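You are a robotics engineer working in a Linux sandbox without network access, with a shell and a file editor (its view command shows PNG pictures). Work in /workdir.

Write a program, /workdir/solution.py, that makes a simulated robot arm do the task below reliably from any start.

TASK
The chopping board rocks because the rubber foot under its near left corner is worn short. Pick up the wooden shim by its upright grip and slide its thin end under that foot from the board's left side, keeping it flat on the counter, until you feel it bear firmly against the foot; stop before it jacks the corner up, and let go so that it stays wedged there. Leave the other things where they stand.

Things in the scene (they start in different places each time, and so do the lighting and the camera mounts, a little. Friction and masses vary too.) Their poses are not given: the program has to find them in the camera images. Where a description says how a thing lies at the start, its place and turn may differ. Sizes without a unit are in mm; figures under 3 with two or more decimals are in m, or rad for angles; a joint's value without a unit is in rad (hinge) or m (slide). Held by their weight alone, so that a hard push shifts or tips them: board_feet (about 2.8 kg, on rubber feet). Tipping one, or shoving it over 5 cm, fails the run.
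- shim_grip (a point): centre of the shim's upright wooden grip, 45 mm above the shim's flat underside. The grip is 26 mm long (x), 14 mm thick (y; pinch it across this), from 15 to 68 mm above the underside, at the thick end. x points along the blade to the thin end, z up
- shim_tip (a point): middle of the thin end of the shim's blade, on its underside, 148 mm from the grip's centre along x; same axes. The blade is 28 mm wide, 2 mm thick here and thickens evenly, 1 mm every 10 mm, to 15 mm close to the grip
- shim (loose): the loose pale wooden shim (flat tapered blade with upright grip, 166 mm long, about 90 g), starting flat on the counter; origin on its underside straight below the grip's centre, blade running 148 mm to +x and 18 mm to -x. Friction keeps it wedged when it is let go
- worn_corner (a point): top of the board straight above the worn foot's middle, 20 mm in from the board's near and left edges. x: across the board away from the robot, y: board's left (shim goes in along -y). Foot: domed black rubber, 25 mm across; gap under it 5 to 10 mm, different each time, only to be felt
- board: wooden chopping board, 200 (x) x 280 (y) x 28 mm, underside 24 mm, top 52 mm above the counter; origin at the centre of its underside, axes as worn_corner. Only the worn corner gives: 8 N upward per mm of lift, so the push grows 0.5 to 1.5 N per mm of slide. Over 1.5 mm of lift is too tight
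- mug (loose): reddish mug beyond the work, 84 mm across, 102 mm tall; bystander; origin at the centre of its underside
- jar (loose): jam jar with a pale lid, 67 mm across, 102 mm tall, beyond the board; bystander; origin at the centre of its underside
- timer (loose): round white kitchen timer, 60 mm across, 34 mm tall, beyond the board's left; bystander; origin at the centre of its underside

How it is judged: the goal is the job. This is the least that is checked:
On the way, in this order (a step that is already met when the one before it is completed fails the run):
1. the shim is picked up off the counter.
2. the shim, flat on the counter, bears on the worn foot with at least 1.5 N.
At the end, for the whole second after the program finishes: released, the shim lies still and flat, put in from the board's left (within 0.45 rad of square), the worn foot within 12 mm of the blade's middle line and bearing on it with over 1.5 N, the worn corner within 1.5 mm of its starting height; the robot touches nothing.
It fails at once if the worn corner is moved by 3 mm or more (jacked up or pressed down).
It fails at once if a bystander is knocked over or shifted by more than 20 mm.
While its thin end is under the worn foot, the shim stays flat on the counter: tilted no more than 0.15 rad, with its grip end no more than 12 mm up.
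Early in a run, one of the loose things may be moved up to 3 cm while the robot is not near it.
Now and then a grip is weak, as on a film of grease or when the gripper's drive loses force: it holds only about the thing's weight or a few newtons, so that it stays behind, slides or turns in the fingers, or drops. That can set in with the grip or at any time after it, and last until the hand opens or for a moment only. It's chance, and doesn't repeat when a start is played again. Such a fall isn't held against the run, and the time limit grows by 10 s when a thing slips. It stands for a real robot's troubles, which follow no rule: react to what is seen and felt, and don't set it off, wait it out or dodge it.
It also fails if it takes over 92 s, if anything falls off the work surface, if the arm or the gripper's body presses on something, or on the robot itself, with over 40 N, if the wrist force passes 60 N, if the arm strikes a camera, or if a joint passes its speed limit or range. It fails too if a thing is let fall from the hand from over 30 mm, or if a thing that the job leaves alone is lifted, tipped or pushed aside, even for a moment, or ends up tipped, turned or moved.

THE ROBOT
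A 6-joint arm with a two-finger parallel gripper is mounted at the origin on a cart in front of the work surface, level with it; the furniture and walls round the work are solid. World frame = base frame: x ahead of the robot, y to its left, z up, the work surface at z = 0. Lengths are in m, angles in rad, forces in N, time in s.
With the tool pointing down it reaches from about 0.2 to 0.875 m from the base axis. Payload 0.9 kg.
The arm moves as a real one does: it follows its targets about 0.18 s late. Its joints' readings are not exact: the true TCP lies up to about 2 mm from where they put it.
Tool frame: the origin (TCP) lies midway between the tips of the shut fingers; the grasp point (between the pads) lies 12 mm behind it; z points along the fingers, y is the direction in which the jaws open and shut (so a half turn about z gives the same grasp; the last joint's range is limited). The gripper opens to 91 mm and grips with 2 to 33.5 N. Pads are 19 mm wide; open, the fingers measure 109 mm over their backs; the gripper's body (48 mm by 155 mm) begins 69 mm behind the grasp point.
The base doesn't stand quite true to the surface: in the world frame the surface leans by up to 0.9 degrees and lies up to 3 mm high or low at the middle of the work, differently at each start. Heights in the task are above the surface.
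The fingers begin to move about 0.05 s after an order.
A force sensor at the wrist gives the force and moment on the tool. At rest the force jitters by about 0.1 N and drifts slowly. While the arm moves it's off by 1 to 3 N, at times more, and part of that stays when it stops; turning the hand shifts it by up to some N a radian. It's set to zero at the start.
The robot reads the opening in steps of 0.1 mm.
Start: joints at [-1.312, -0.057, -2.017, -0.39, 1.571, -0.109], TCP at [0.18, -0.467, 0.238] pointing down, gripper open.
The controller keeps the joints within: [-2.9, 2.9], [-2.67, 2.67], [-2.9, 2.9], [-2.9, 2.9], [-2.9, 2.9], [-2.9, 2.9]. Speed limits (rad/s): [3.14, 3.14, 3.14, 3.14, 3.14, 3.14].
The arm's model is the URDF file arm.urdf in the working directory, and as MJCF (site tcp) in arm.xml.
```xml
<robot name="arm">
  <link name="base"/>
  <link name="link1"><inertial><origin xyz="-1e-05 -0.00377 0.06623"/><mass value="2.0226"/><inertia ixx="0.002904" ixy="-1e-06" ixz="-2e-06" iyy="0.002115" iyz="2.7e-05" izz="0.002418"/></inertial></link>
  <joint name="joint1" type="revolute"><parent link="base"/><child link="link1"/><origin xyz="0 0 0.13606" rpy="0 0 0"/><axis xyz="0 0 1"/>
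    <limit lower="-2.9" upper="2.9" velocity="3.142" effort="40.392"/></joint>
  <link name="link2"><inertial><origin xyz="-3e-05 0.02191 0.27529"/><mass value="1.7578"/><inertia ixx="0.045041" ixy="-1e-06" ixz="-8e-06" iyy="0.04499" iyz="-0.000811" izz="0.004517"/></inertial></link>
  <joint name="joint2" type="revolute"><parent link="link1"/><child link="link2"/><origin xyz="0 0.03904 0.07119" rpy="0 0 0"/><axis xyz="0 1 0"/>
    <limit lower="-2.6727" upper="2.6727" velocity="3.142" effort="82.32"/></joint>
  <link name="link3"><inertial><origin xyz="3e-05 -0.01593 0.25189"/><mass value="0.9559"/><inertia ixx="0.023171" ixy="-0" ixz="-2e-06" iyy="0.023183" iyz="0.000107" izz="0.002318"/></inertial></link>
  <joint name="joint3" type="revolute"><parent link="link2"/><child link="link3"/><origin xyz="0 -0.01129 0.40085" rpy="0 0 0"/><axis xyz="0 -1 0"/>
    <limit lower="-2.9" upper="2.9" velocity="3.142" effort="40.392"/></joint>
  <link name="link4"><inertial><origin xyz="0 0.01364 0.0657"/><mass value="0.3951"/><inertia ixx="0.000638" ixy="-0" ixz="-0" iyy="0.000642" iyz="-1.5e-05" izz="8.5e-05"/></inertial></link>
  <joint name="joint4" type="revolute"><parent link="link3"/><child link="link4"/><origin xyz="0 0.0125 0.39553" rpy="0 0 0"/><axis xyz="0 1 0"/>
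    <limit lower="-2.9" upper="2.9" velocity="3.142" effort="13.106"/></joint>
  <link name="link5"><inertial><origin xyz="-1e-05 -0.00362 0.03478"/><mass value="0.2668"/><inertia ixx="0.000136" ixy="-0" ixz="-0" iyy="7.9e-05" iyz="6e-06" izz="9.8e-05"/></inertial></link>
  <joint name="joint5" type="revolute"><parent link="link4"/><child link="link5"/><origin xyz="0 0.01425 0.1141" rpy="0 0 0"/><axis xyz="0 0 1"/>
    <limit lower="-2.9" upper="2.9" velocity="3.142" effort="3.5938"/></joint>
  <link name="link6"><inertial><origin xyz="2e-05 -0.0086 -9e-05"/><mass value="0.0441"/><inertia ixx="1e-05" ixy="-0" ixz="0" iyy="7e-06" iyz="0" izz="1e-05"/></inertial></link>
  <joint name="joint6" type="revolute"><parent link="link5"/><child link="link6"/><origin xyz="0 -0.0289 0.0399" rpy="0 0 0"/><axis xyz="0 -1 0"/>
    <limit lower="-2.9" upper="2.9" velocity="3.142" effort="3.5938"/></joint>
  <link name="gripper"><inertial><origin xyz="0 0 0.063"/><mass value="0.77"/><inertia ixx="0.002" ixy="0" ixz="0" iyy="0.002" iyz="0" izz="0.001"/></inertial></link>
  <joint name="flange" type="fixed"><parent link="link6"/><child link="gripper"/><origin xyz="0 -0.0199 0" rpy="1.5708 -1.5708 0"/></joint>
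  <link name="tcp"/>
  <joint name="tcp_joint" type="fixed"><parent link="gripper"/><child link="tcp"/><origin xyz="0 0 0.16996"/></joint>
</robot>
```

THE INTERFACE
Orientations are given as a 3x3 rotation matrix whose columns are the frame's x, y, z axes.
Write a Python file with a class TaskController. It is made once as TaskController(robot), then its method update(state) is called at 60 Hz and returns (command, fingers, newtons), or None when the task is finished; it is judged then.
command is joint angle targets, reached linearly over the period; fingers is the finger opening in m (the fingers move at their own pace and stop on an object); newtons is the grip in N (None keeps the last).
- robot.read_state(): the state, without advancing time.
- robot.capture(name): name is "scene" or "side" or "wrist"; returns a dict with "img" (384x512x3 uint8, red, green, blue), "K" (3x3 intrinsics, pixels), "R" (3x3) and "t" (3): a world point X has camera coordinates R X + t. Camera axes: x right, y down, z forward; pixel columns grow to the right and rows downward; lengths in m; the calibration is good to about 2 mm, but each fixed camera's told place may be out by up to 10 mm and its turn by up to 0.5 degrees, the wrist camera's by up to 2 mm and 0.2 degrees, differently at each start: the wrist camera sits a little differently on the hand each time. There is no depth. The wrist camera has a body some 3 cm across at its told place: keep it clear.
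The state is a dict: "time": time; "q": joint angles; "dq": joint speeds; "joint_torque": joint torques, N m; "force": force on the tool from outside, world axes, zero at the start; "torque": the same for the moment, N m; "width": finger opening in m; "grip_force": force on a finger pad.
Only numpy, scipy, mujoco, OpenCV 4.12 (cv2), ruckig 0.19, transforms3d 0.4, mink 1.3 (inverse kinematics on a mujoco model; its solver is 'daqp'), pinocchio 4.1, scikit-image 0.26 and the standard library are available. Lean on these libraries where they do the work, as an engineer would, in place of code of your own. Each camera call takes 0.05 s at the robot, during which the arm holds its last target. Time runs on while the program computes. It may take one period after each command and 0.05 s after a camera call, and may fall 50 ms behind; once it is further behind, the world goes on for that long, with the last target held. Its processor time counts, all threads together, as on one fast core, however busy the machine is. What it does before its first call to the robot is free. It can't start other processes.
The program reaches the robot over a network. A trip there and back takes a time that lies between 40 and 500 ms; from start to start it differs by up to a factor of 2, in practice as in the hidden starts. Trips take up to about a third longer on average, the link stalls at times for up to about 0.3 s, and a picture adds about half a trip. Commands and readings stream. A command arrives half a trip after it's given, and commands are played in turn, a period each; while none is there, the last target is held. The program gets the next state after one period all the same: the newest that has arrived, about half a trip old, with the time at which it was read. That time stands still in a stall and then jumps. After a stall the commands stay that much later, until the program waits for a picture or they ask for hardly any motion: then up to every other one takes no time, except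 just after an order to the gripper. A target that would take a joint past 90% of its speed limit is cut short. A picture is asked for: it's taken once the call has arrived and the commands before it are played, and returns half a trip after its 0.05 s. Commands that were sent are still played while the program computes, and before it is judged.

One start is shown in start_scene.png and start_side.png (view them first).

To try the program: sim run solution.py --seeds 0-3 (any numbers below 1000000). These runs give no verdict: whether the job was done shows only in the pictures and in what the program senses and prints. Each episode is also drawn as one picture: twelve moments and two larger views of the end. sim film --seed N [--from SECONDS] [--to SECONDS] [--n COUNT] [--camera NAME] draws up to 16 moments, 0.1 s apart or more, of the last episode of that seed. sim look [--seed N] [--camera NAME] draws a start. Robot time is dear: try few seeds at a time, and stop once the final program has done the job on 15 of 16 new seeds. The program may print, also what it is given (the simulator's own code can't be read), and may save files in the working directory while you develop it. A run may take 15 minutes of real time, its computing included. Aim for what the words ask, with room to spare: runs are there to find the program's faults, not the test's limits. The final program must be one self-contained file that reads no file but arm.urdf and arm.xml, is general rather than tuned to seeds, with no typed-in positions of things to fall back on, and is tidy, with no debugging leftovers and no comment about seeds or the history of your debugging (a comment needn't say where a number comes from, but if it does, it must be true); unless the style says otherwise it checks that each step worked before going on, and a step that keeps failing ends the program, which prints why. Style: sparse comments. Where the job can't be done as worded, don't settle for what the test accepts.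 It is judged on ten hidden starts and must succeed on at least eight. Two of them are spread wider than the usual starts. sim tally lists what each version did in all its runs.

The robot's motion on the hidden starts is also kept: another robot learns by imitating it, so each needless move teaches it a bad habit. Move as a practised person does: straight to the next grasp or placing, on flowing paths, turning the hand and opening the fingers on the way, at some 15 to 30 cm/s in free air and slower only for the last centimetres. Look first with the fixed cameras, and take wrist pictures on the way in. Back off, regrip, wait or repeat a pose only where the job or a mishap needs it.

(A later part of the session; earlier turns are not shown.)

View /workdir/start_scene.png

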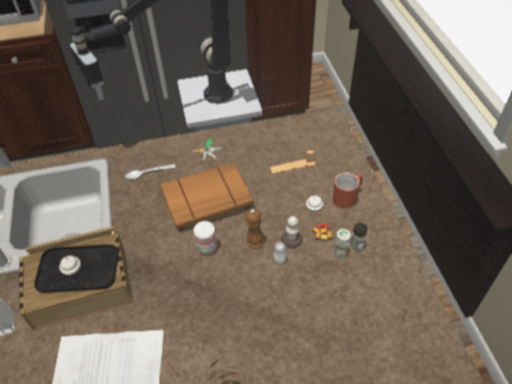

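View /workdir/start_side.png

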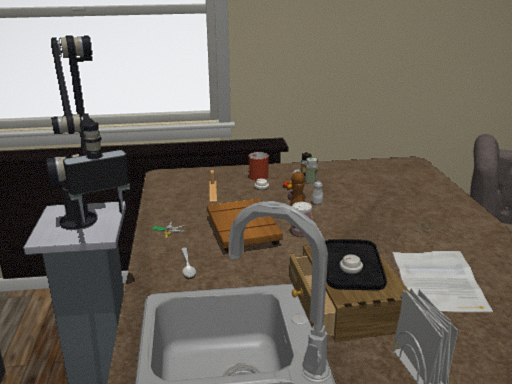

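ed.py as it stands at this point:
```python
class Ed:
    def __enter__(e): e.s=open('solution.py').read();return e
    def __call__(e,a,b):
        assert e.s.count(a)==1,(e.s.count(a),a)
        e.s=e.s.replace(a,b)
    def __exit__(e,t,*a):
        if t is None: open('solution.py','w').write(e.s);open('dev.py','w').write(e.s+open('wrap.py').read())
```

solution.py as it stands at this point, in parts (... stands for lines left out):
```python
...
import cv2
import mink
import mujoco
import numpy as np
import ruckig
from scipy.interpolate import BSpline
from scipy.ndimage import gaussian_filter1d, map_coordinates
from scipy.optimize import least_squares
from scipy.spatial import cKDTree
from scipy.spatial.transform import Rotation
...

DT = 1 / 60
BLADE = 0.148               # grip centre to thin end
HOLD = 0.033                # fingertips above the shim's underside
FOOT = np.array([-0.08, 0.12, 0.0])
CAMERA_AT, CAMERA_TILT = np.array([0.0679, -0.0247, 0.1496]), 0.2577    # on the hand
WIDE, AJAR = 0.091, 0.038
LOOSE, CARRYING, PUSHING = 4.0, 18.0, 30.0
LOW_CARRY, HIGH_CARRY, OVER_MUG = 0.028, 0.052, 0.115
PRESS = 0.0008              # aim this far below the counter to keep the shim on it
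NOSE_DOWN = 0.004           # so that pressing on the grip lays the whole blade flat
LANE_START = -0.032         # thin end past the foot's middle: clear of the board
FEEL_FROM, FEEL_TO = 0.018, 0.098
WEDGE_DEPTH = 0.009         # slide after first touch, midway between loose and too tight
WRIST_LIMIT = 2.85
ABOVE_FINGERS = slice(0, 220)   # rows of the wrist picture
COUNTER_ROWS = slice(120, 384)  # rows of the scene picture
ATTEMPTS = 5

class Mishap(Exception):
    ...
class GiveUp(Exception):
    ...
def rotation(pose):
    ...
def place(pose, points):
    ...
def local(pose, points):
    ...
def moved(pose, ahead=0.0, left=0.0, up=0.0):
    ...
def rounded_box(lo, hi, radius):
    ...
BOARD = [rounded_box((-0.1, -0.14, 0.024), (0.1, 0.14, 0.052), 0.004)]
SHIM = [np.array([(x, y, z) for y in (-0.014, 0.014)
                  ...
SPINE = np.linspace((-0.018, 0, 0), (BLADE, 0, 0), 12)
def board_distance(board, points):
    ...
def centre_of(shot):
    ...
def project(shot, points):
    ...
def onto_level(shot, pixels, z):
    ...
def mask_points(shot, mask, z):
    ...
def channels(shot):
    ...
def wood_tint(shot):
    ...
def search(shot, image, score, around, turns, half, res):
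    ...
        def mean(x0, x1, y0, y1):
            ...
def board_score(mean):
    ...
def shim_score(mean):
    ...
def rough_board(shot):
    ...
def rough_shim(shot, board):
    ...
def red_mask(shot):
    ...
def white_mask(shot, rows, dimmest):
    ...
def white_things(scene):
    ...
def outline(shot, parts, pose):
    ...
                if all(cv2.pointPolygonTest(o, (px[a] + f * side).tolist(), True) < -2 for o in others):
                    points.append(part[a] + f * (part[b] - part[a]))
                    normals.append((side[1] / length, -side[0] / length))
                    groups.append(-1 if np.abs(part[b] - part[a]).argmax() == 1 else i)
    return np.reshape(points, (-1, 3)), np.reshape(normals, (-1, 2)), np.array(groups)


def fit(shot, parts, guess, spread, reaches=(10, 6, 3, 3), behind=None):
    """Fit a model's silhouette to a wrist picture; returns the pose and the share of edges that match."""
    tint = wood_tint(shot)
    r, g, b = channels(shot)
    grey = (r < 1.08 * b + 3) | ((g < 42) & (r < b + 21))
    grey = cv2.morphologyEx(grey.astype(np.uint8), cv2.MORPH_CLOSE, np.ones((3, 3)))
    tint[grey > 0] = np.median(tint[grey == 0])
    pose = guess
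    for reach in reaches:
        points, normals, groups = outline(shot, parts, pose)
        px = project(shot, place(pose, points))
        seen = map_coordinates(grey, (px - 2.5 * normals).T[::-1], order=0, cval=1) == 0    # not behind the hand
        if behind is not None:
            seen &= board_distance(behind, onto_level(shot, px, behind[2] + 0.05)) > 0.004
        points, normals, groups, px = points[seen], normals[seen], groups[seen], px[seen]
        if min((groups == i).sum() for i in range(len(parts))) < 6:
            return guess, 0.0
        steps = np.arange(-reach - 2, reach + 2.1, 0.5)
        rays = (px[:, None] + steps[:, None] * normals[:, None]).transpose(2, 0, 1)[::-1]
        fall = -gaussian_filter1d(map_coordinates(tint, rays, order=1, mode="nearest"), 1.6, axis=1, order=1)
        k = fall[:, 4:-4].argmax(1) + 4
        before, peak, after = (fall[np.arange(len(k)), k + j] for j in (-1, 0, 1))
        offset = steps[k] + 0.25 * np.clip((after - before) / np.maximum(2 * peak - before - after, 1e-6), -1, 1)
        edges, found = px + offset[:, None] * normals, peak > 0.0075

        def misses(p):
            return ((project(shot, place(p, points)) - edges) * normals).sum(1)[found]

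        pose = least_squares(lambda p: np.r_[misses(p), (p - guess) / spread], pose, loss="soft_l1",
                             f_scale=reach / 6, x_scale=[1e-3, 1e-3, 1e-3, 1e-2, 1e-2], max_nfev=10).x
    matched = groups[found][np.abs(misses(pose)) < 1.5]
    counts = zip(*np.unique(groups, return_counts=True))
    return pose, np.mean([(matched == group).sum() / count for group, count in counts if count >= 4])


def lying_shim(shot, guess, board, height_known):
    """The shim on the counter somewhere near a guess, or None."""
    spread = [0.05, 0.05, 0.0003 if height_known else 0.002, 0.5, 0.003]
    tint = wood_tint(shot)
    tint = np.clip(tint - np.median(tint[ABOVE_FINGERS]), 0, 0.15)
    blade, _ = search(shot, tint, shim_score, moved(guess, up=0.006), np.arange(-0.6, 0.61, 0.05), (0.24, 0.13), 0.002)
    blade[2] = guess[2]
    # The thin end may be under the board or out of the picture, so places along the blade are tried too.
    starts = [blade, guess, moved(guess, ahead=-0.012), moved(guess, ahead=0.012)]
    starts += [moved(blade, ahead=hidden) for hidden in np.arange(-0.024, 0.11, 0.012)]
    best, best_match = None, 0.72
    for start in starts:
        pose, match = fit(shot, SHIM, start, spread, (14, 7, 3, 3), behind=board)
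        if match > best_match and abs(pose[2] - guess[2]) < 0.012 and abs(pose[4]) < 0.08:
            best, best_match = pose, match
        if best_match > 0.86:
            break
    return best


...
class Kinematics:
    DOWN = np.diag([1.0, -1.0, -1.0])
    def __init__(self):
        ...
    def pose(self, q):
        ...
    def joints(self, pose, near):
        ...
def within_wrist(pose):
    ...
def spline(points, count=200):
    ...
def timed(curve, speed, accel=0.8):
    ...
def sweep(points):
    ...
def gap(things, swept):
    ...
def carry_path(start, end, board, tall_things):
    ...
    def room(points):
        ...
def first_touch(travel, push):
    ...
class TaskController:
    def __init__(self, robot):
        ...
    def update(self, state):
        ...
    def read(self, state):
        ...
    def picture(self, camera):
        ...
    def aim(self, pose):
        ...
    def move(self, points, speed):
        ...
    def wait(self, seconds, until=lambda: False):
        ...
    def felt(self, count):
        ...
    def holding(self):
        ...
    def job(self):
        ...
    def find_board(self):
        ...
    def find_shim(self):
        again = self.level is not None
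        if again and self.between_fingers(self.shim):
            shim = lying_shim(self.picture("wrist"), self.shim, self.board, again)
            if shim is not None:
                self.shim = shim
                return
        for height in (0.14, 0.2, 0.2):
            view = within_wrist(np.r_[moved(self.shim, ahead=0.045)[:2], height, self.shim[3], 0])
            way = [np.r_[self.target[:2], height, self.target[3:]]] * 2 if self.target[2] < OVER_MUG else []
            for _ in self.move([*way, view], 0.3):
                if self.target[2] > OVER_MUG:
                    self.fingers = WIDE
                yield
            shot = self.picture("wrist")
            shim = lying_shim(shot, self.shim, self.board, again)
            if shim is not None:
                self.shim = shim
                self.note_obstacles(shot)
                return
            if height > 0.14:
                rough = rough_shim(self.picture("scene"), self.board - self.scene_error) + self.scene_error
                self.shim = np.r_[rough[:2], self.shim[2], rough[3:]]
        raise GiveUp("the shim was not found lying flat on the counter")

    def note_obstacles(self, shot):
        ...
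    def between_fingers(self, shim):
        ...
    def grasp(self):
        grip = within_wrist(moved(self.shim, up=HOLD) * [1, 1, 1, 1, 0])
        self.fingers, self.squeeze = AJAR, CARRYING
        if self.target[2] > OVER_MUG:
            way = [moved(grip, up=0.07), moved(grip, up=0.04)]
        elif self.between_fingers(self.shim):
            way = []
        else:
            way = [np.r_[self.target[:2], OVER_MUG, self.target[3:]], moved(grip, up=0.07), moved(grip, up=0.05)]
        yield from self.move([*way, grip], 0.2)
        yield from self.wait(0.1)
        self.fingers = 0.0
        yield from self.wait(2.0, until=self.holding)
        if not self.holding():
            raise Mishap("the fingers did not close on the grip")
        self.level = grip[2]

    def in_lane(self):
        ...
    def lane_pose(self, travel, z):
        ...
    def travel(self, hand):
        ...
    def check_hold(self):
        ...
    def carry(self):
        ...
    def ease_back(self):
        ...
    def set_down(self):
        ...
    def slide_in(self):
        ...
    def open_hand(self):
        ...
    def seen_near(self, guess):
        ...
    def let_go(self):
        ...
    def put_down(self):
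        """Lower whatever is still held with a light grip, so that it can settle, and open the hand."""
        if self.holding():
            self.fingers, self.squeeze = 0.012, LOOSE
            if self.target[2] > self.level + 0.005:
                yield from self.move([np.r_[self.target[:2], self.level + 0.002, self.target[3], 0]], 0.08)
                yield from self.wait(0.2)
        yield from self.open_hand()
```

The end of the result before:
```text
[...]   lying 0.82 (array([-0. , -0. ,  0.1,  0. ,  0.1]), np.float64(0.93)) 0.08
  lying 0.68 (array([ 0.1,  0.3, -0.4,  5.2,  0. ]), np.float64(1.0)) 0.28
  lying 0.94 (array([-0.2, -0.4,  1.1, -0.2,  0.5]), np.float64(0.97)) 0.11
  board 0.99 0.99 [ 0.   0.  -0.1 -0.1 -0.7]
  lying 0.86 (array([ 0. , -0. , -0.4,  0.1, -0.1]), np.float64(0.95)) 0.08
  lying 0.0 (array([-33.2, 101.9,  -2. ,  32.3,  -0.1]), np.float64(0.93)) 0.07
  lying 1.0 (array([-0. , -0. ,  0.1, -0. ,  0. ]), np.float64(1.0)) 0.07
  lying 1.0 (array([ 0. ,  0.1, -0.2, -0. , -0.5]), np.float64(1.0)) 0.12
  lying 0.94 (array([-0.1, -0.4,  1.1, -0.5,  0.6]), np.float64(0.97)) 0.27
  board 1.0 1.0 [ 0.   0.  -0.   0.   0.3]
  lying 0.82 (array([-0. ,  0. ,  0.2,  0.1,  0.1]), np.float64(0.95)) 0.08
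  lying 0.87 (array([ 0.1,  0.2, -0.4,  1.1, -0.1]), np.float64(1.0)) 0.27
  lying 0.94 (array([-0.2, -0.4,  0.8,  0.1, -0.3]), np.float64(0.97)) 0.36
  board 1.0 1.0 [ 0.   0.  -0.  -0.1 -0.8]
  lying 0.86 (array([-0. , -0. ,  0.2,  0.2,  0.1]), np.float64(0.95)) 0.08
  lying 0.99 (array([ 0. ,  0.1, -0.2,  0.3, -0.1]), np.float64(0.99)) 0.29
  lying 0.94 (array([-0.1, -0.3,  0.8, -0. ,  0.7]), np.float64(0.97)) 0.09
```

```bash
cd /workdir; python - <<'E'
from ed import Ed
with Ed() as rep:
  rep('''        if self.holding():
            self.fingers, self.squeeze = 0.012, LOOSE''','''        if self.state["width"] < 0.005:
            return
        if self.holding():
            self.fingers, self.squeeze = 0.012, LOOSE''')
  rep("if again and self.between_fingers(self.shim):","if again and self.fingers == AJAR and self.between_fingers(self.shim):")
  rep('''                if self.target[2] > OVER_MUG:
                    self.fingers = WIDE
''','''                if self.target[2] > 0.08:
                    self.fingers = WIDE if self.target[2] > OVER_MUG else AJAR
''')
  rep('''"""Lower whatever is still held with a light grip, so that it can settle, and open the hand."""''','''"""Lower the shim, if it is still held, with a light grip so that it can settle, and release it."""''')
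E
python - <<'E'
from solution import *
a=Kinematics();q0=np.array([-1.312,-0.057,-2.017,-0.39,1.571,-0.109]);p0=a.pose(q0)
for p in ([.3,.48,.033,-2.3,0],[.72,.42,.033,-1.,0],[.75,.4,.2,-2.2,0],[.3,.05,.033,-2.1,0],[.28,.2,.14,-1.,0]):
    p=within_wrist(np.array(p));q=q0;V=0
    for x in timed(spline([p0,np.array([.42,.05,.19,-1.57,0]),p]),.3):
        n=a.joints(x,q);V=max(V,np.abs(n-q).max()*60);q=n
    print(p.round(2),q.round(2),(a.pose(q)-p).round(4),round(V,2))
E
sed -n '345,700p' solution.py
```

```text
[ 0.3   0.48  0.03 -1.84  0.  ] [ 0.92  0.45 -2.05 -0.93  1.57  2.75] [-0. -0. -0.  0.  0.] 1.11
[ 0.72  0.42  0.03 -1.    0.  ] [ 0.46  0.96 -1.1  -0.49  1.57  1.46] [-0. -0. -0.  0. -0.] 0.99
[ 0.75  0.4   0.2  -2.2   0.  ] [ 0.43  0.85 -0.85 -0.13  1.57  2.63] [-0. -0. -0.  0.  0.] 1.18
[ 0.3   0.05  0.03 -2.1   0.  ] [-0.02 -0.07 -2.76 -1.12  1.57  2.08] [-0. -0.  0.  0. -0.] 1.32
[ 0.28  0.2   0.14 -1.    0.  ] [ 0.46 -0.36 -2.53 -0.6   1.57  1.46] [-0. -0.  0.  0.  0.] 0.91
# Touch

def first_touch(travel, push):
    """Fit a level push that turns into a ramp; returns where it turns and how far it has risen, or None."""
    recent = travel > travel[-1] - 0.022
    travel, push = travel[recent], push[recent]
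    knees = np.arange(travel[-1] - 0.001, travel[0] + 0.003, -0.00025)
    if len(knees) == 0:
        return None
    ramps = np.maximum(travel - knees[:, None], 0)
    centred, level = ramps - ramps.mean(1, keepdims=True), push - push.mean()
    slopes = np.clip(centred @ level / ((centred ** 2).sum(1) + 1e-12), 300, 3000)
    best = ((level - slopes[:, None] * centred) ** 2).sum(1).argmin()
    baseline = push.mean() - slopes[best] * ramps[best].mean()
    rise = min(slopes[best] * ramps[best, -1], push[-6:].mean() - baseline)
    return (knees[best], rise) if rise > 1.0 else None


class TaskController:
    def __init__(self, robot):
        self.robot = robot
        self.arm = Kinematics()
        self.fingers, self.squeeze = WIDE, CARRYING
        self.history = []
        self.level = None       # the hand's height with the held shim on the counter
        self.picked_up = False
        self.steps = self.job()

    def update(self, state):
        self.read(state)
        try:
            next(self.steps)
        except StopIteration:
            return None
        except GiveUp as reason:
            print(f"Stopped: {reason}")
            return None
        return self.q, self.fingers, self.squeeze

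    def read(self, state):
        self.state = state
        self.actual = self.arm.pose(state["q"])
        self.fresh = not self.history or state["time"] > self.history[-1]["time"]
        if self.fresh:
            self.history.append(state)
        if self.level is not None and self.holding():
            self.shim = np.r_[self.actual[:2], self.level - HOLD, self.actual[3], 0]

    def picture(self, camera):
        shot = self.robot.capture(camera)
        self.read(self.robot.read_state())
        return shot

    def aim(self, pose):
        self.target = pose
        self.q = self.arm.joints(pose, self.q)

    def move(self, points, speed):
        for pose in timed(spline([self.target, *points]), speed):
            self.aim(pose)
            yield

    def wait(self, seconds, until=lambda: False):
        for _ in range(round(seconds / DT)):
            if until():
                break
            yield

    def felt(self, count):
        return np.mean([state["force"] for state in self.history[-count:]], axis=0)

    def holding(self):
        return 0.011 < self.state["width"] < 0.0165 and self.state["grip_force"] > 0.3

    def job(self):
        self.q, self.target = self.state["q"].copy(), self.actual
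        yield from self.find_board()
        for _ in range(ATTEMPTS):
            try:
                yield from self.find_shim()
                yield from self.grasp()
                if self.picked_up and self.in_lane():
                    yield from self.ease_back()
                else:
                    yield from self.carry()
                yield from self.set_down()
                yield from self.slide_in()
                yield from self.let_go()
                return
            except Mishap as mishap:
                print(f"At {self.state['time']:.1f} s {mishap}; trying again")
                yield from self.put_down()
        yield from self.move([moved(self.target, up=0.06)], 0.2)
        raise GiveUp(f"the shim was not wedged in {ATTEMPTS} attempts")

    def find_board(self):
        for height in (0.19, 0.25):
            scene = self.picture("scene")
            rough = rough_board(scene)
            view = moved(rough, ahead=-0.02, left=0.16, up=height) - [0, 0, 0, np.pi / 2, 0]
            yield from self.move([within_wrist(view)], 0.3)
            self.board, match = fit(self.picture("wrist"), BOARD, rough, [1, 1, 0.003, 1, 0.005], (45, 15, 6, 3, 3))
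            if match > 0.8:
                break
        else:
            raise GiveUp("the board was not found")
        self.scene_error = (self.board - rough) * [1, 1, 0, 0, 0]
        self.shim = rough_shim(scene, rough) + self.scene_error
        self.low_far = white_things(scene) + self.scene_error[:2]

        # The lane is the shim's pose with its thin end under the middle of the foot.
        self.foot = place(self.board, FOOT)
        square = np.r_[self.foot[:2], 0, self.board[3] - np.pi / 2, 0]
        yaw = within_wrist(moved(square, ahead=LANE_START - BLADE))[3]
        self.lane = moved(np.r_[square[:3], yaw, 0], ahead=-BLADE)

    def find_shim(self):
        again = self.level is not None
        if again and self.fingers == AJAR and self.between_fingers(self.shim):
            shim = lying_shim(self.picture("wrist"), self.shim, self.board, again)
            if shim is not None:
                self.shim = shim
                return
        for height in (0.14, 0.2, 0.2):
            view = within_wrist(np.r_[moved(self.shim, ahead=0.045)[:2], height, self.shim[3], 0])
            way = [np.r_[self.target[:2], height, self.target[3:]]] * 2 if self.target[2] < OVER_MUG else []
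            for _ in self.move([*way, view], 0.3):
                if self.target[2] > 0.08:
                    self.fingers = WIDE if self.target[2] > OVER_MUG else AJAR
                yield
            shot = self.picture("wrist")
            shim = lying_shim(shot, self.shim, self.board, again)
            if shim is not None:
                self.shim = shim
                self.note_obstacles(shot)
                return
            if height > 0.14:
                rough = rough_shim(self.picture("scene"), self.board - self.scene_error) + self.scene_error
                self.shim = np.r_[rough[:2], self.shim[2], rough[3:]]
        raise GiveUp("the shim was not found lying flat on the counter")

    def note_obstacles(self, shot):
        self.tall = mask_points(shot, red_mask(shot), 0.0)
        self.low_near = mask_points(shot, white_mask(shot, ABOVE_FINGERS, 0.5), 0.02)
        u, v = project(shot, np.column_stack([self.low_far, np.full(len(self.low_far), 0.02)])).T
        self.low_far = self.low_far[(u < 0) | (u > shot["img"].shape[1]) | (v < 0) | (v > ABOVE_FINGERS.stop)]

    def between_fingers(self, shim):
        ahead, left, _ = local(self.target, shim[:3])
        return abs(ahead) < 0.03 and abs(left) < 0.008 and abs(shim[3] - self.target[3]) < 0.25

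    def grasp(self):
        grip = within_wrist(moved(self.shim, up=HOLD) * [1, 1, 1, 1, 0])
        self.fingers, self.squeeze = AJAR, CARRYING
        if self.target[2] > OVER_MUG:
            way = [moved(grip, up=0.07), moved(grip, up=0.04)]
        elif self.between_fingers(self.shim):
            way = []
        else:
            way = [np.r_[self.target[:2], OVER_MUG, self.target[3:]], moved(grip, up=0.07), moved(grip, up=0.05)]
        yield from self.move([*way, grip], 0.2)
        yield from self.wait(0.1)
        self.fingers = 0.0
        yield from self.wait(2.0, until=self.holding)
        if not self.holding():
            raise Mishap("the fingers did not close on the grip")
        self.level = grip[2]

    def in_lane(self):
        ahead, left, _ = local(self.lane, self.shim[:3])
        return ahead > LANE_START - 0.015 and abs(left) < 0.015 and abs(self.shim[3] - self.lane[3]) < 0.15

    def lane_pose(self, travel, z):
        """The hand's pose that puts the thin end this far past the foot's middle."""
        pose = moved(self.lane, ahead=travel - self.in_hand[0], left=-self.in_hand[1])
        return np.r_[pose[:2], z, pose[3], NOSE_DOWN]

    def travel(self, hand):
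        return local(self.lane, hand[:3])[0] + self.in_hand[0]

    def check_hold(self):
        """See that the shim still sits in the fingers as it was gripped."""
        shot = self.picture("wrist")
        mount = Rotation.from_euler("Y", CAMERA_TILT).as_matrix() @ [[0, -1, 0], [-1, 0, 0], [0, 0, -1]]
        axes = shot["R"].T @ mount.T
        hand = np.r_[centre_of(shot) - axes @ CAMERA_AT, np.arctan2(axes[1, 0], axes[0, 0]), -np.arcsin(axes[2, 0])]
        shim, match = fit(shot, SHIM, moved(hand, up=-HOLD), [0.01, 0.01, 0.005, 0.05, 0.02], (18, 9, 4, 3), behind=self.board)
        ahead, left, up = local(hand, shim[:3])
        if match < 0.68 or abs(ahead) > 0.007 or abs(up + HOLD) > 0.007 or abs(shim[4] - hand[4]) > 0.11:
            raise Mishap("the shim slipped in the fingers")
        self.in_hand = (ahead, left)

    def carry(self):
        start = self.target
        while board_distance(self.board, place(start, SPINE)).min() < 0.005:
            start = moved(start, ahead=-0.004)
        if start is not self.target:
            yield from self.move([moved(start, up=0.002)], 0.08)
        self.in_hand = (0.0, 0.0)
        route = carry_path(start, self.lane_pose(LANE_START, self.level), self.board, self.tall)
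        swept = sweep(route)
        if gap(self.low_near, swept) < 0.01 or gap(self.low_far, swept) < 0.04:
            route = [moved(pose, up=HIGH_CARRY) for pose in route]
            yield from self.move(route[:1], 0.2)
            self.check_hold()
            yield from self.move(route[1:], 0.2)
        else:
            route = [moved(pose, up=LOW_CARRY) for pose in route]
            yield from self.move([route[0], *route], 0.2)
        self.tare = self.felt(30)
        self.check_hold()
        self.picked_up = True

    def ease_back(self):
        """After a fresh grasp in the lane, draw back far enough to feel the first touch again."""
        self.in_hand = (0.0, 0.0)
        travel = self.travel(self.target)
        if travel > FEEL_FROM:
            travel -= WEDGE_DEPTH + 0.01
        self.squeeze = PUSHING
        yield from self.move([self.lane_pose(travel, self.level)], 0.05)
        yield from self.wait(1.5, until=lambda: self.travel(self.actual) < travel + 0.003)

    def set_down(self):
        """Glide down until the counter is felt, keeping the thin end short of the foot."""
        travel, z, speed = self.travel(self.target), self.target[2], 0.0
        while self.felt(4)[2] - self.tare[2] < 3.5:
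            if not self.holding() or self.actual[2] < self.level - 0.01:
                raise Mishap("the shim slipped as it was set down")
            speed = min(speed + 0.6 * DT, np.clip(5 * (z - self.level), 0.01, 0.12))
            z = min(z, max(z - speed * DT, min(self.level + 0.001, self.actual[2] - 0.004)))
            if z < self.level + 0.012:
                travel += np.clip(2 * (-0.014 - travel), 0, 0.025) * DT
            self.aim(self.lane_pose(travel, z))
            yield
        self.level = self.actual[2]

    def slide_in(self):
        """Slide the shim along the counter to a set depth past where it first meets the foot."""
        self.squeeze = PUSHING
        forward = rotation(self.lane)[:, 0]
        aims, z, speed, lead = [self.travel(self.target)], self.target[2], 0.0, 0.0065
        start = self.travel(self.actual)
        log, touch, rub = [], None, None
        for _ in range(round(18 / DT)):
            travel = self.travel(self.actual)
            if self.fresh or not log:
                force = self.state["force"] - self.tare
                log.append((travel, self.actual[2], -force @ forward, force[2]))
                travels, heights, pushes, presses = np.array(log).T
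                # The hand leans on the grip, so any slip makes it sink.
                sunk = heights[travels > travel - 0.012].max() - self.actual[2]
                if not self.holding() or self.state["grip_force"] < CARRYING / 3 or sunk > 0.0009:
                    raise Mishap("the shim slipped while sliding")
                if travel < FEEL_FROM and (pushes - 0.6 * presses)[-8:].mean() > 6:
                    raise Mishap("the thin end ran into something")
                moving = travels > start + 0.001
                if travel > max(FEEL_FROM - 0.004, start + 0.002):
                    rub = rub or np.clip(pushes[moving].mean() / max(presses[moving].mean(), 1), 0.1, 0.6)
                    touch = first_touch(travels[moving], (pushes - rub * presses)[moving])
                if len(log) > 45 and travel - travels[-20] < 0.0005 and aims[-1] - travel > lead - 0.001:
                    lead = min(lead + 0.006 * DT, 0.02)     # held back by friction in the joints

            wanted = np.clip(3 * (FEEL_FROM - aims[-1]), 0.01, 0.035)
            if touch:
                depth, rise = travel - touch[0], touch[1]
                if (depth > WEDGE_DEPTH - 0.001 and rise > 2.6) or (depth > 0.004 and rise > 13):
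                    return
                if depth > WEDGE_DEPTH + 0.003 or rise > 13:
                    raise Mishap("the push did not grow as a wedge's does")
                on_its_way = 0.7 * (aims[-1] - aims[-40:][0])
                wanted = np.clip(3 * (WEDGE_DEPTH - depth - on_its_way), 0.0025, 0.01)
            elif travel > FEEL_TO:
                raise Mishap("the foot was not felt")

            # Readings come late, so the target may run only a little ahead of them near the foot.
            give = 0.0005 * touch[1] if touch else 0.0
            furthest = max(min(FEEL_FROM + 0.004, travel + 0.02), travel + lead + give)
            speed = min(speed + 0.15 * DT, wanted)
            aims.append(max(aims[-1], min(aims[-1] + speed * DT, furthest)))
            z += (self.actual[2] - PRESS - z) * 5 * DT
            self.aim(self.lane_pose(aims[-1], z))
            yield
        raise Mishap("the shim would not slide")

    def open_hand(self):
        self.fingers = AJAR
        yield from self.wait(2.0, until=lambda: self.state["width"] > 0.022)
        if self.state["width"] <= 0.022:
            raise GiveUp("the fingers did not open")

    def seen_near(self, guess):
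        spread = [0.01, 0.01, 0.001, 0.1, 0.003]
        shim, match = fit(self.picture("wrist"), SHIM, guess, spread, (18, 9, 4, 3), behind=self.board)
        return shim if match > 0.68 else None

    def let_go(self):
        self.level, travel = self.actual[2], self.travel(self.actual)
        eased = max(travel + 0.001, self.travel(self.target) - 0.003)
        yield from self.move([self.lane_pose(eased, self.level)], 0.02)
        self.fingers = AJAR
        yield
        wedged = moved(self.lane, ahead=travel, up=self.level - HOLD)
        seen = self.seen_near(wedged)
        wedged = wedged if seen is None else seen
        yield from self.open_hand()
        yield from self.move([moved(self.target, up=0.07)], 0.2)
        shim = self.seen_near(wedged)
        if shim is None:
            raise Mishap("the shim is not where it was left")
        self.shim = shim
        if local(wedged, shim[:3])[0] < -0.004 or abs(local(shim, self.foot)[1]) > 0.008:
            raise Mishap("the shim did not stay under the foot")

    def put_down(self):
        """Lower the shim, if it is still held, with a light grip so that it can settle, and release it."""
        if self.state["width"] < 0.005:
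            return
        if self.holding():
            self.fingers, self.squeeze = 0.012, LOOSE
            if self.target[2] > self.level + 0.005:
                yield from self.move([np.r_[self.target[:2], self.level + 0.002, self.target[3], 0]], 0.08)
                yield from self.wait(0.2)
        yield from self.open_hand()
```

```bash
cd /workdir; python - <<'E'
from ed import Ed
with Ed() as rep:
  rep("abs(pose[2] - guess[2]) < 0.012","abs(pose[2] - guess[2]) < 0.02")
  rep('''                yield from self.slide_in()
                yield from self.let_go()
''','''                depth, rise = yield from self.slide_in()
                aside = yield from self.let_go()
                print(f"Wedged {1000 * depth:.1f} mm past first touch, with {rise:.1f} N more push; "
                      f"the foot is {1000 * aside:.1f} mm off the blade's middle line")
''')
  rep('''rise > 13):
                    return
''','''rise > 13):
                    return depth, rise
''')
  rep('''        if local(wedged, shim[:3])[0] < -0.004 or abs(local(shim, self.foot)[1]) > 0.008:
            raise Mishap("the shim did not stay under the foot")
''','''        aside = abs(local(shim, self.foot)[1])
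        if local(wedged, shim[:3])[0] < -0.004 or aside > 0.008:
            raise Mishap("the shim did not stay under the foot")
        return aside
''')
  rep('''        shim, match = fit(shot, SHIM, moved(hand, up=-HOLD), [0.01, 0.01, 0.005, 0.05, 0.02], (18, 9, 4, 3), behind=self.board)''',
  '''        spread = [0.01, 0.01, 0.005, 0.05, 0.02]
        shim, match = fit(shot, SHIM, moved(hand, up=-HOLD), spread, (18, 9, 4, 3), behind=self.board)''')
  rep('''            self.board, match = fit(self.picture("wrist"), BOARD, rough, [1, 1, 0.003, 1, 0.005], (45, 15, 6, 3, 3))''',
  '''            spread = [1, 1, 0.003, 1, 0.005]
            self.board, match = fit(self.picture("wrist"), BOARD, rough, spread, (45, 15, 6, 3, 3))''')
  rep("reaches=(10, 6, 3, 3), behind","reaches, behind")
  rep('''    """Fit a model's silhouette to a wrist picture; returns the pose and the share of edges that match."""''',
  '''    """Fit a model's silhouette to a wrist picture; returns the pose and the share of edges that match.

    spread is how far the pose may be from the guess, reaches how many pixels each round looks for an edge.
    """''')
  rep("LOOSE, CARRYING, PUSHING = 4.0, 18.0, 30.0","LOOSE, CARRYING, PUSHING = 4.0, 18.0, 30.0     # grip forces")
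  rep("FEEL_FROM, FEEL_TO = 0.018, 0.098","FEEL_FROM, FEEL_TO = 0.018, 0.098   # the foot is met within this stretch")
E
awk 'length>120' solution.py; sim run solution.py --seeds 200-207
```

```text
seed 200: ran (22.83 s, 0.13 s of it while the program computed)
  peaks (forces smoothed over 0.04 s; joint_speed as a share of its limit): {'wrist_N': 10.04, 'joint_speed': 0.31}
  printed:
    Wedged 8.0 mm past first touch, with 4.5 N more push; the foot is 1.3 mm off the blade's middle line
seed 201: ran (22.97 s, 0.13 s of it while the program computed)
  peaks (forces smoothed over 0.04 s; joint_speed as a share of its limit): {'wrist_N': 10.07, 'joint_speed': 0.26}
  printed:
    Wedged 8.0 mm past first touch, with 3.4 N more push; the foot is 1.6 mm off the blade's middle line
seed 202: ran (21.42 s, 0.14 s of it while the program computed)
  peaks (forces smoothed over 0.04 s; joint_speed as a share of its limit): {'wrist_N': 12.44, 'joint_speed': 0.3}
  printed:
    Wedged 8.0 mm past first touch, with 3.7 N more push; the foot is 1.3 mm off the blade's middle line
seed 203: ran (25.36 s, 0.23 s of it while the program computed)
  peaks (forces smoothed over 0.04 s; joint_speed as a share of its limit): {'wrist_N': 7.99, 'joint_speed': 0.29}
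  printed:
    At 10.9 s the shim slipped while sliding; trying again
    Wedged 8.0 mm past first touch, with 4.2 N more push; the foot is 0.6 mm off the blade's middle line
seed 204: ran (20.95 s, 0.16 s of it while the program computed)
  peaks (forces smoothed over 0.04 s; joint_speed as a share of its limit): {'wrist_N': 8.81, 'joint_speed': 0.29}
  printed:
    Wedged 8.0 mm past first touch, with 4.1 N more push; the foot is 0.1 mm off the blade's middle line
seed 205: ran (22.01 s, 0.15 s of it while the program computed)
  peaks (forces smoothed over 0.04 s; joint_speed as a share of its limit): {'wrist_N': 10.55, 'joint_speed': 0.29}
  printed:
    Wedged 8.0 mm past first touch, with 3.9 N more push; the foot is 1.6 mm off the blade's middle line
seed 206: ran (26.66 s, 0.14 s of it while the program computed)
  peaks (forces smoothed over 0.04 s; joint_speed as a share of its limit): {'wrist_N': 8.05, 'joint_speed': 0.28}
  printed:
    Wedged 8.0 mm past first touch, with 2.8 N more push; the foot is 1.4 mm off the blade's middle line
seed 207: ran (24.17 s, 0.12 s of it while the program computed)
  peaks (forces smoothed over 0.04 s; joint_speed as a share of its limit): {'wrist_N': 11.81, 'joint_speed': 0.3}
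  printed:
    Wedged 8.0 mm past first touch, with 3.7 N more push; the foot is 0.7 mm off the blade's middle line
seed 200 drawn, picture: /workdir/pics/film_37_200.png
seed 201 drawn, picture: /workdir/pics/film_37_201.png
seed 202 drawn, picture: /workdir/pics/film_37_202.png
seed 203 drawn, picture: /workdir/pics/film_37_203.png
seed 204 drawn, picture: /workdir/pics/film_37_204.png
seed 205 drawn, picture: /workdir/pics/film_37_205.png
seed 206 drawn, picture: /workdir/pics/film_37_206.png
seed 207 drawn, picture: /workdir/pics/film_37_207.png
8 run
```

```bash
cd /workdir; cat > ends.py <<'E'
import cv2,sys,glob,numpy as np
T=[]
for s in sys.argv[1:]:
    im=cv2.imread(sorted(glob.glob(f'pics/film_*_{s}.png'))[-1])
    t=np.hstack([cv2.resize(im[0:225,0:300][50:160,80:250],(255,165)),cv2.resize(im[450:675,900:1200][50:160,80:250],(255,165)),cv2.resize(im[675:,:600],(220,165),interpolation=cv2.INTER_AREA)])
    cv2.putText(t,s,(3,160),0,.6,(0,255,255));T.append(t)
cv2.imwrite('m.png',np.vstack([np.hstack(T[i:i+2]) for i in range(0,len(T),2)]))
E
python ends.py $(seq 200 207); sim film --seed 203 --from 8.5 --to 14.5 --n 16 --camera wrist
```

View /workdir/m.png

```text
picture: /workdir/pics/part_8_203.png
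```

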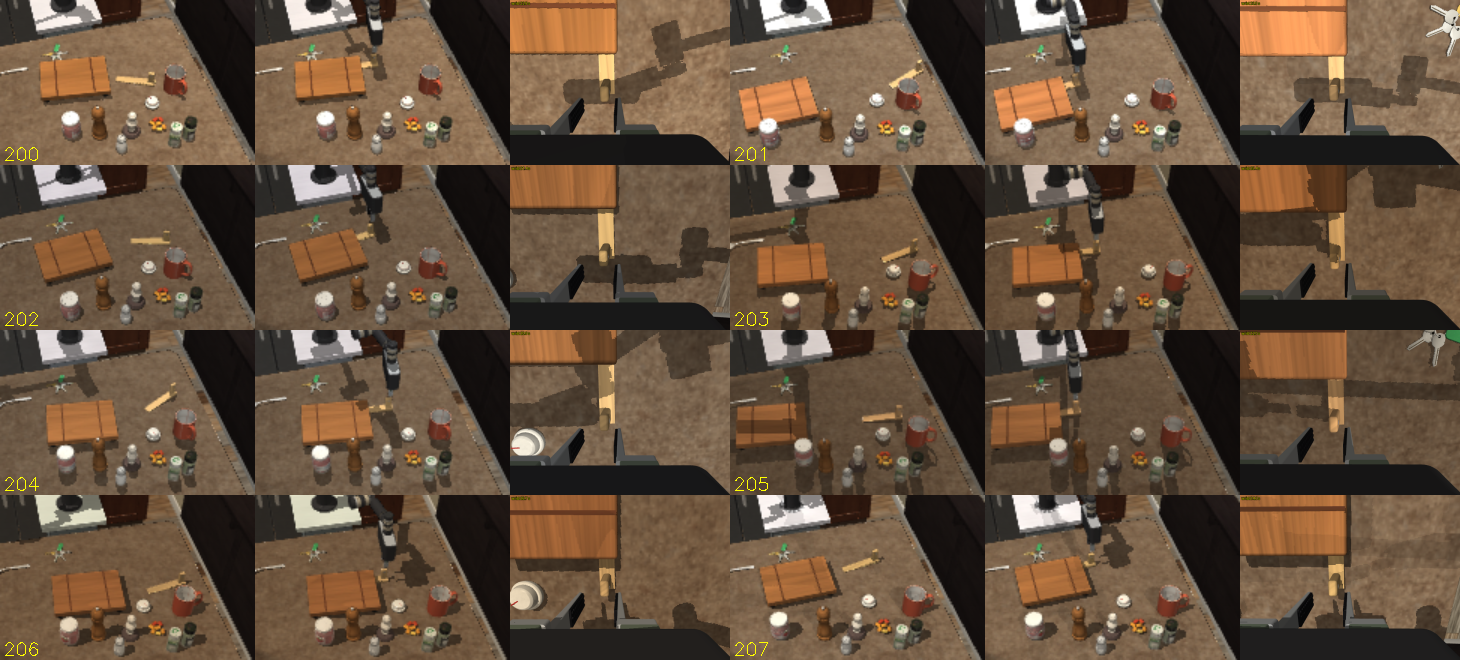

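View /workdir/pics/part_8_203.png

```bash
cd /workdir; sim run solution.py --seeds 208-215 | grep -v drawn; python ends.py $(seq 208 215)
```

View /workdir/m.png

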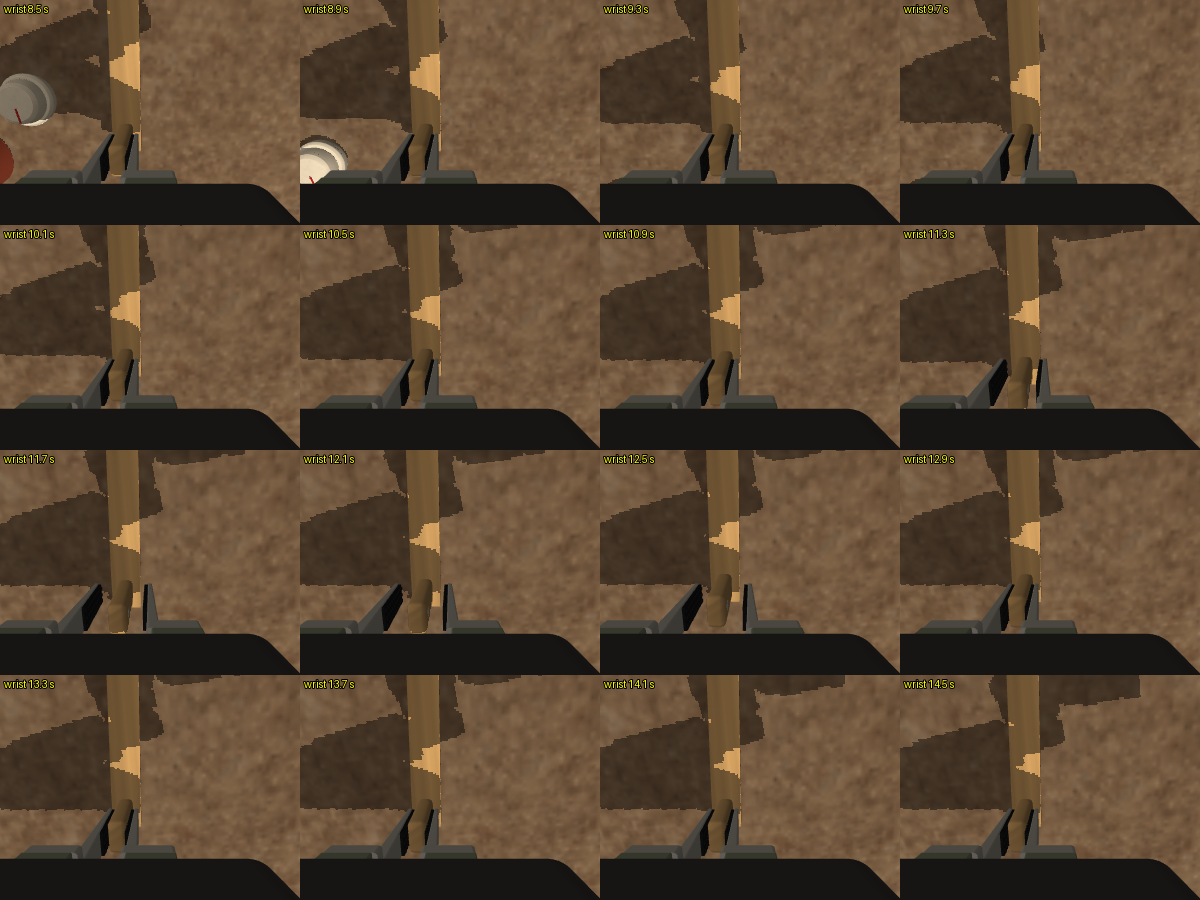

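```text
seed 208: ran (25.29 s, 0.13 s of it while the program computed)
  peaks (forces smoothed over 0.04 s; joint_speed as a share of its limit): {'wrist_N': 9.41, 'joint_speed': 0.3}
  printed:
    Wedged 8.0 mm past first touch, with 3.9 N more push; the foot is 0.2 mm off the blade's middle line
seed 209: ran (25.1 s, 0.21 s of it while the program computed)
  peaks (forces smoothed over 0.04 s; joint_speed as a share of its limit): {'wrist_N': 7.82, 'joint_speed': 0.32}
  printed:
    At 10.4 s the shim slipped in the fingers; trying again
    Wedged 8.0 mm past first touch, with 3.2 N more push; the foot is 0.4 mm off the blade's middle line
seed 210: ran (20.3 s, 0.13 s of it while the program computed)
  peaks (forces smoothed over 0.04 s; joint_speed as a share of its limit): {'wrist_N': 8.95, 'joint_speed': 0.28}
  printed:
    Wedged 8.0 mm past first touch, with 3.1 N more push; the foot is 0.7 mm off the blade's middle line
seed 211: ran (23.25 s, 0.14 s of it while the program computed)
  peaks (forces smoothed over 0.04 s; joint_speed as a share of its limit): {'wrist_N': 9.34, 'joint_speed': 0.31}
  printed:
    Wedged 8.0 mm past first touch, with 3.6 N more push; the foot is 0.2 mm off the blade's middle line
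seed 212: ran (21.72 s, 0.14 s of it while the program computed)
  peaks (forces smoothed over 0.04 s; joint_speed as a share of its limit): {'wrist_N': 13.49, 'joint_speed': 0.29}
  printed:
    Wedged 8.0 mm past first touch, with 3.3 N more push; the foot is 2.3 mm off the blade's middle line
seed 213: ran (20.89 s, 0.12 s of it while the program computed)
  peaks (forces smoothed over 0.04 s; joint_speed as a share of its limit): {'wrist_N': 8.13, 'joint_speed': 0.28}
  printed:
    Wedged 8.0 mm past first touch, with 3.5 N more push; the foot is 0.2 mm off the blade's middle line
seed 214: ran (23.04 s, 0.13 s of it while the program computed)
  peaks (forces smoothed over 0.04 s; joint_speed as a share of its limit): {'wrist_N': 13.12, 'joint_speed': 0.26}
  printed:
    Wedged 8.0 mm past first touch, with 4.5 N more push; the foot is 0.9 mm off the blade's middle line
seed 215: ran (23.83 s, 0.14 s of it while the program computed)
  peaks (forces smoothed over 0.04 s; joint_speed as a share of its limit): {'wrist_N': 12.73, 'joint_speed': 0.25}
  printed:
    Wedged 8.0 mm past first touch, with 3.7 N more push; the foot is 0.6 mm off the blade's middle line
8 run
```

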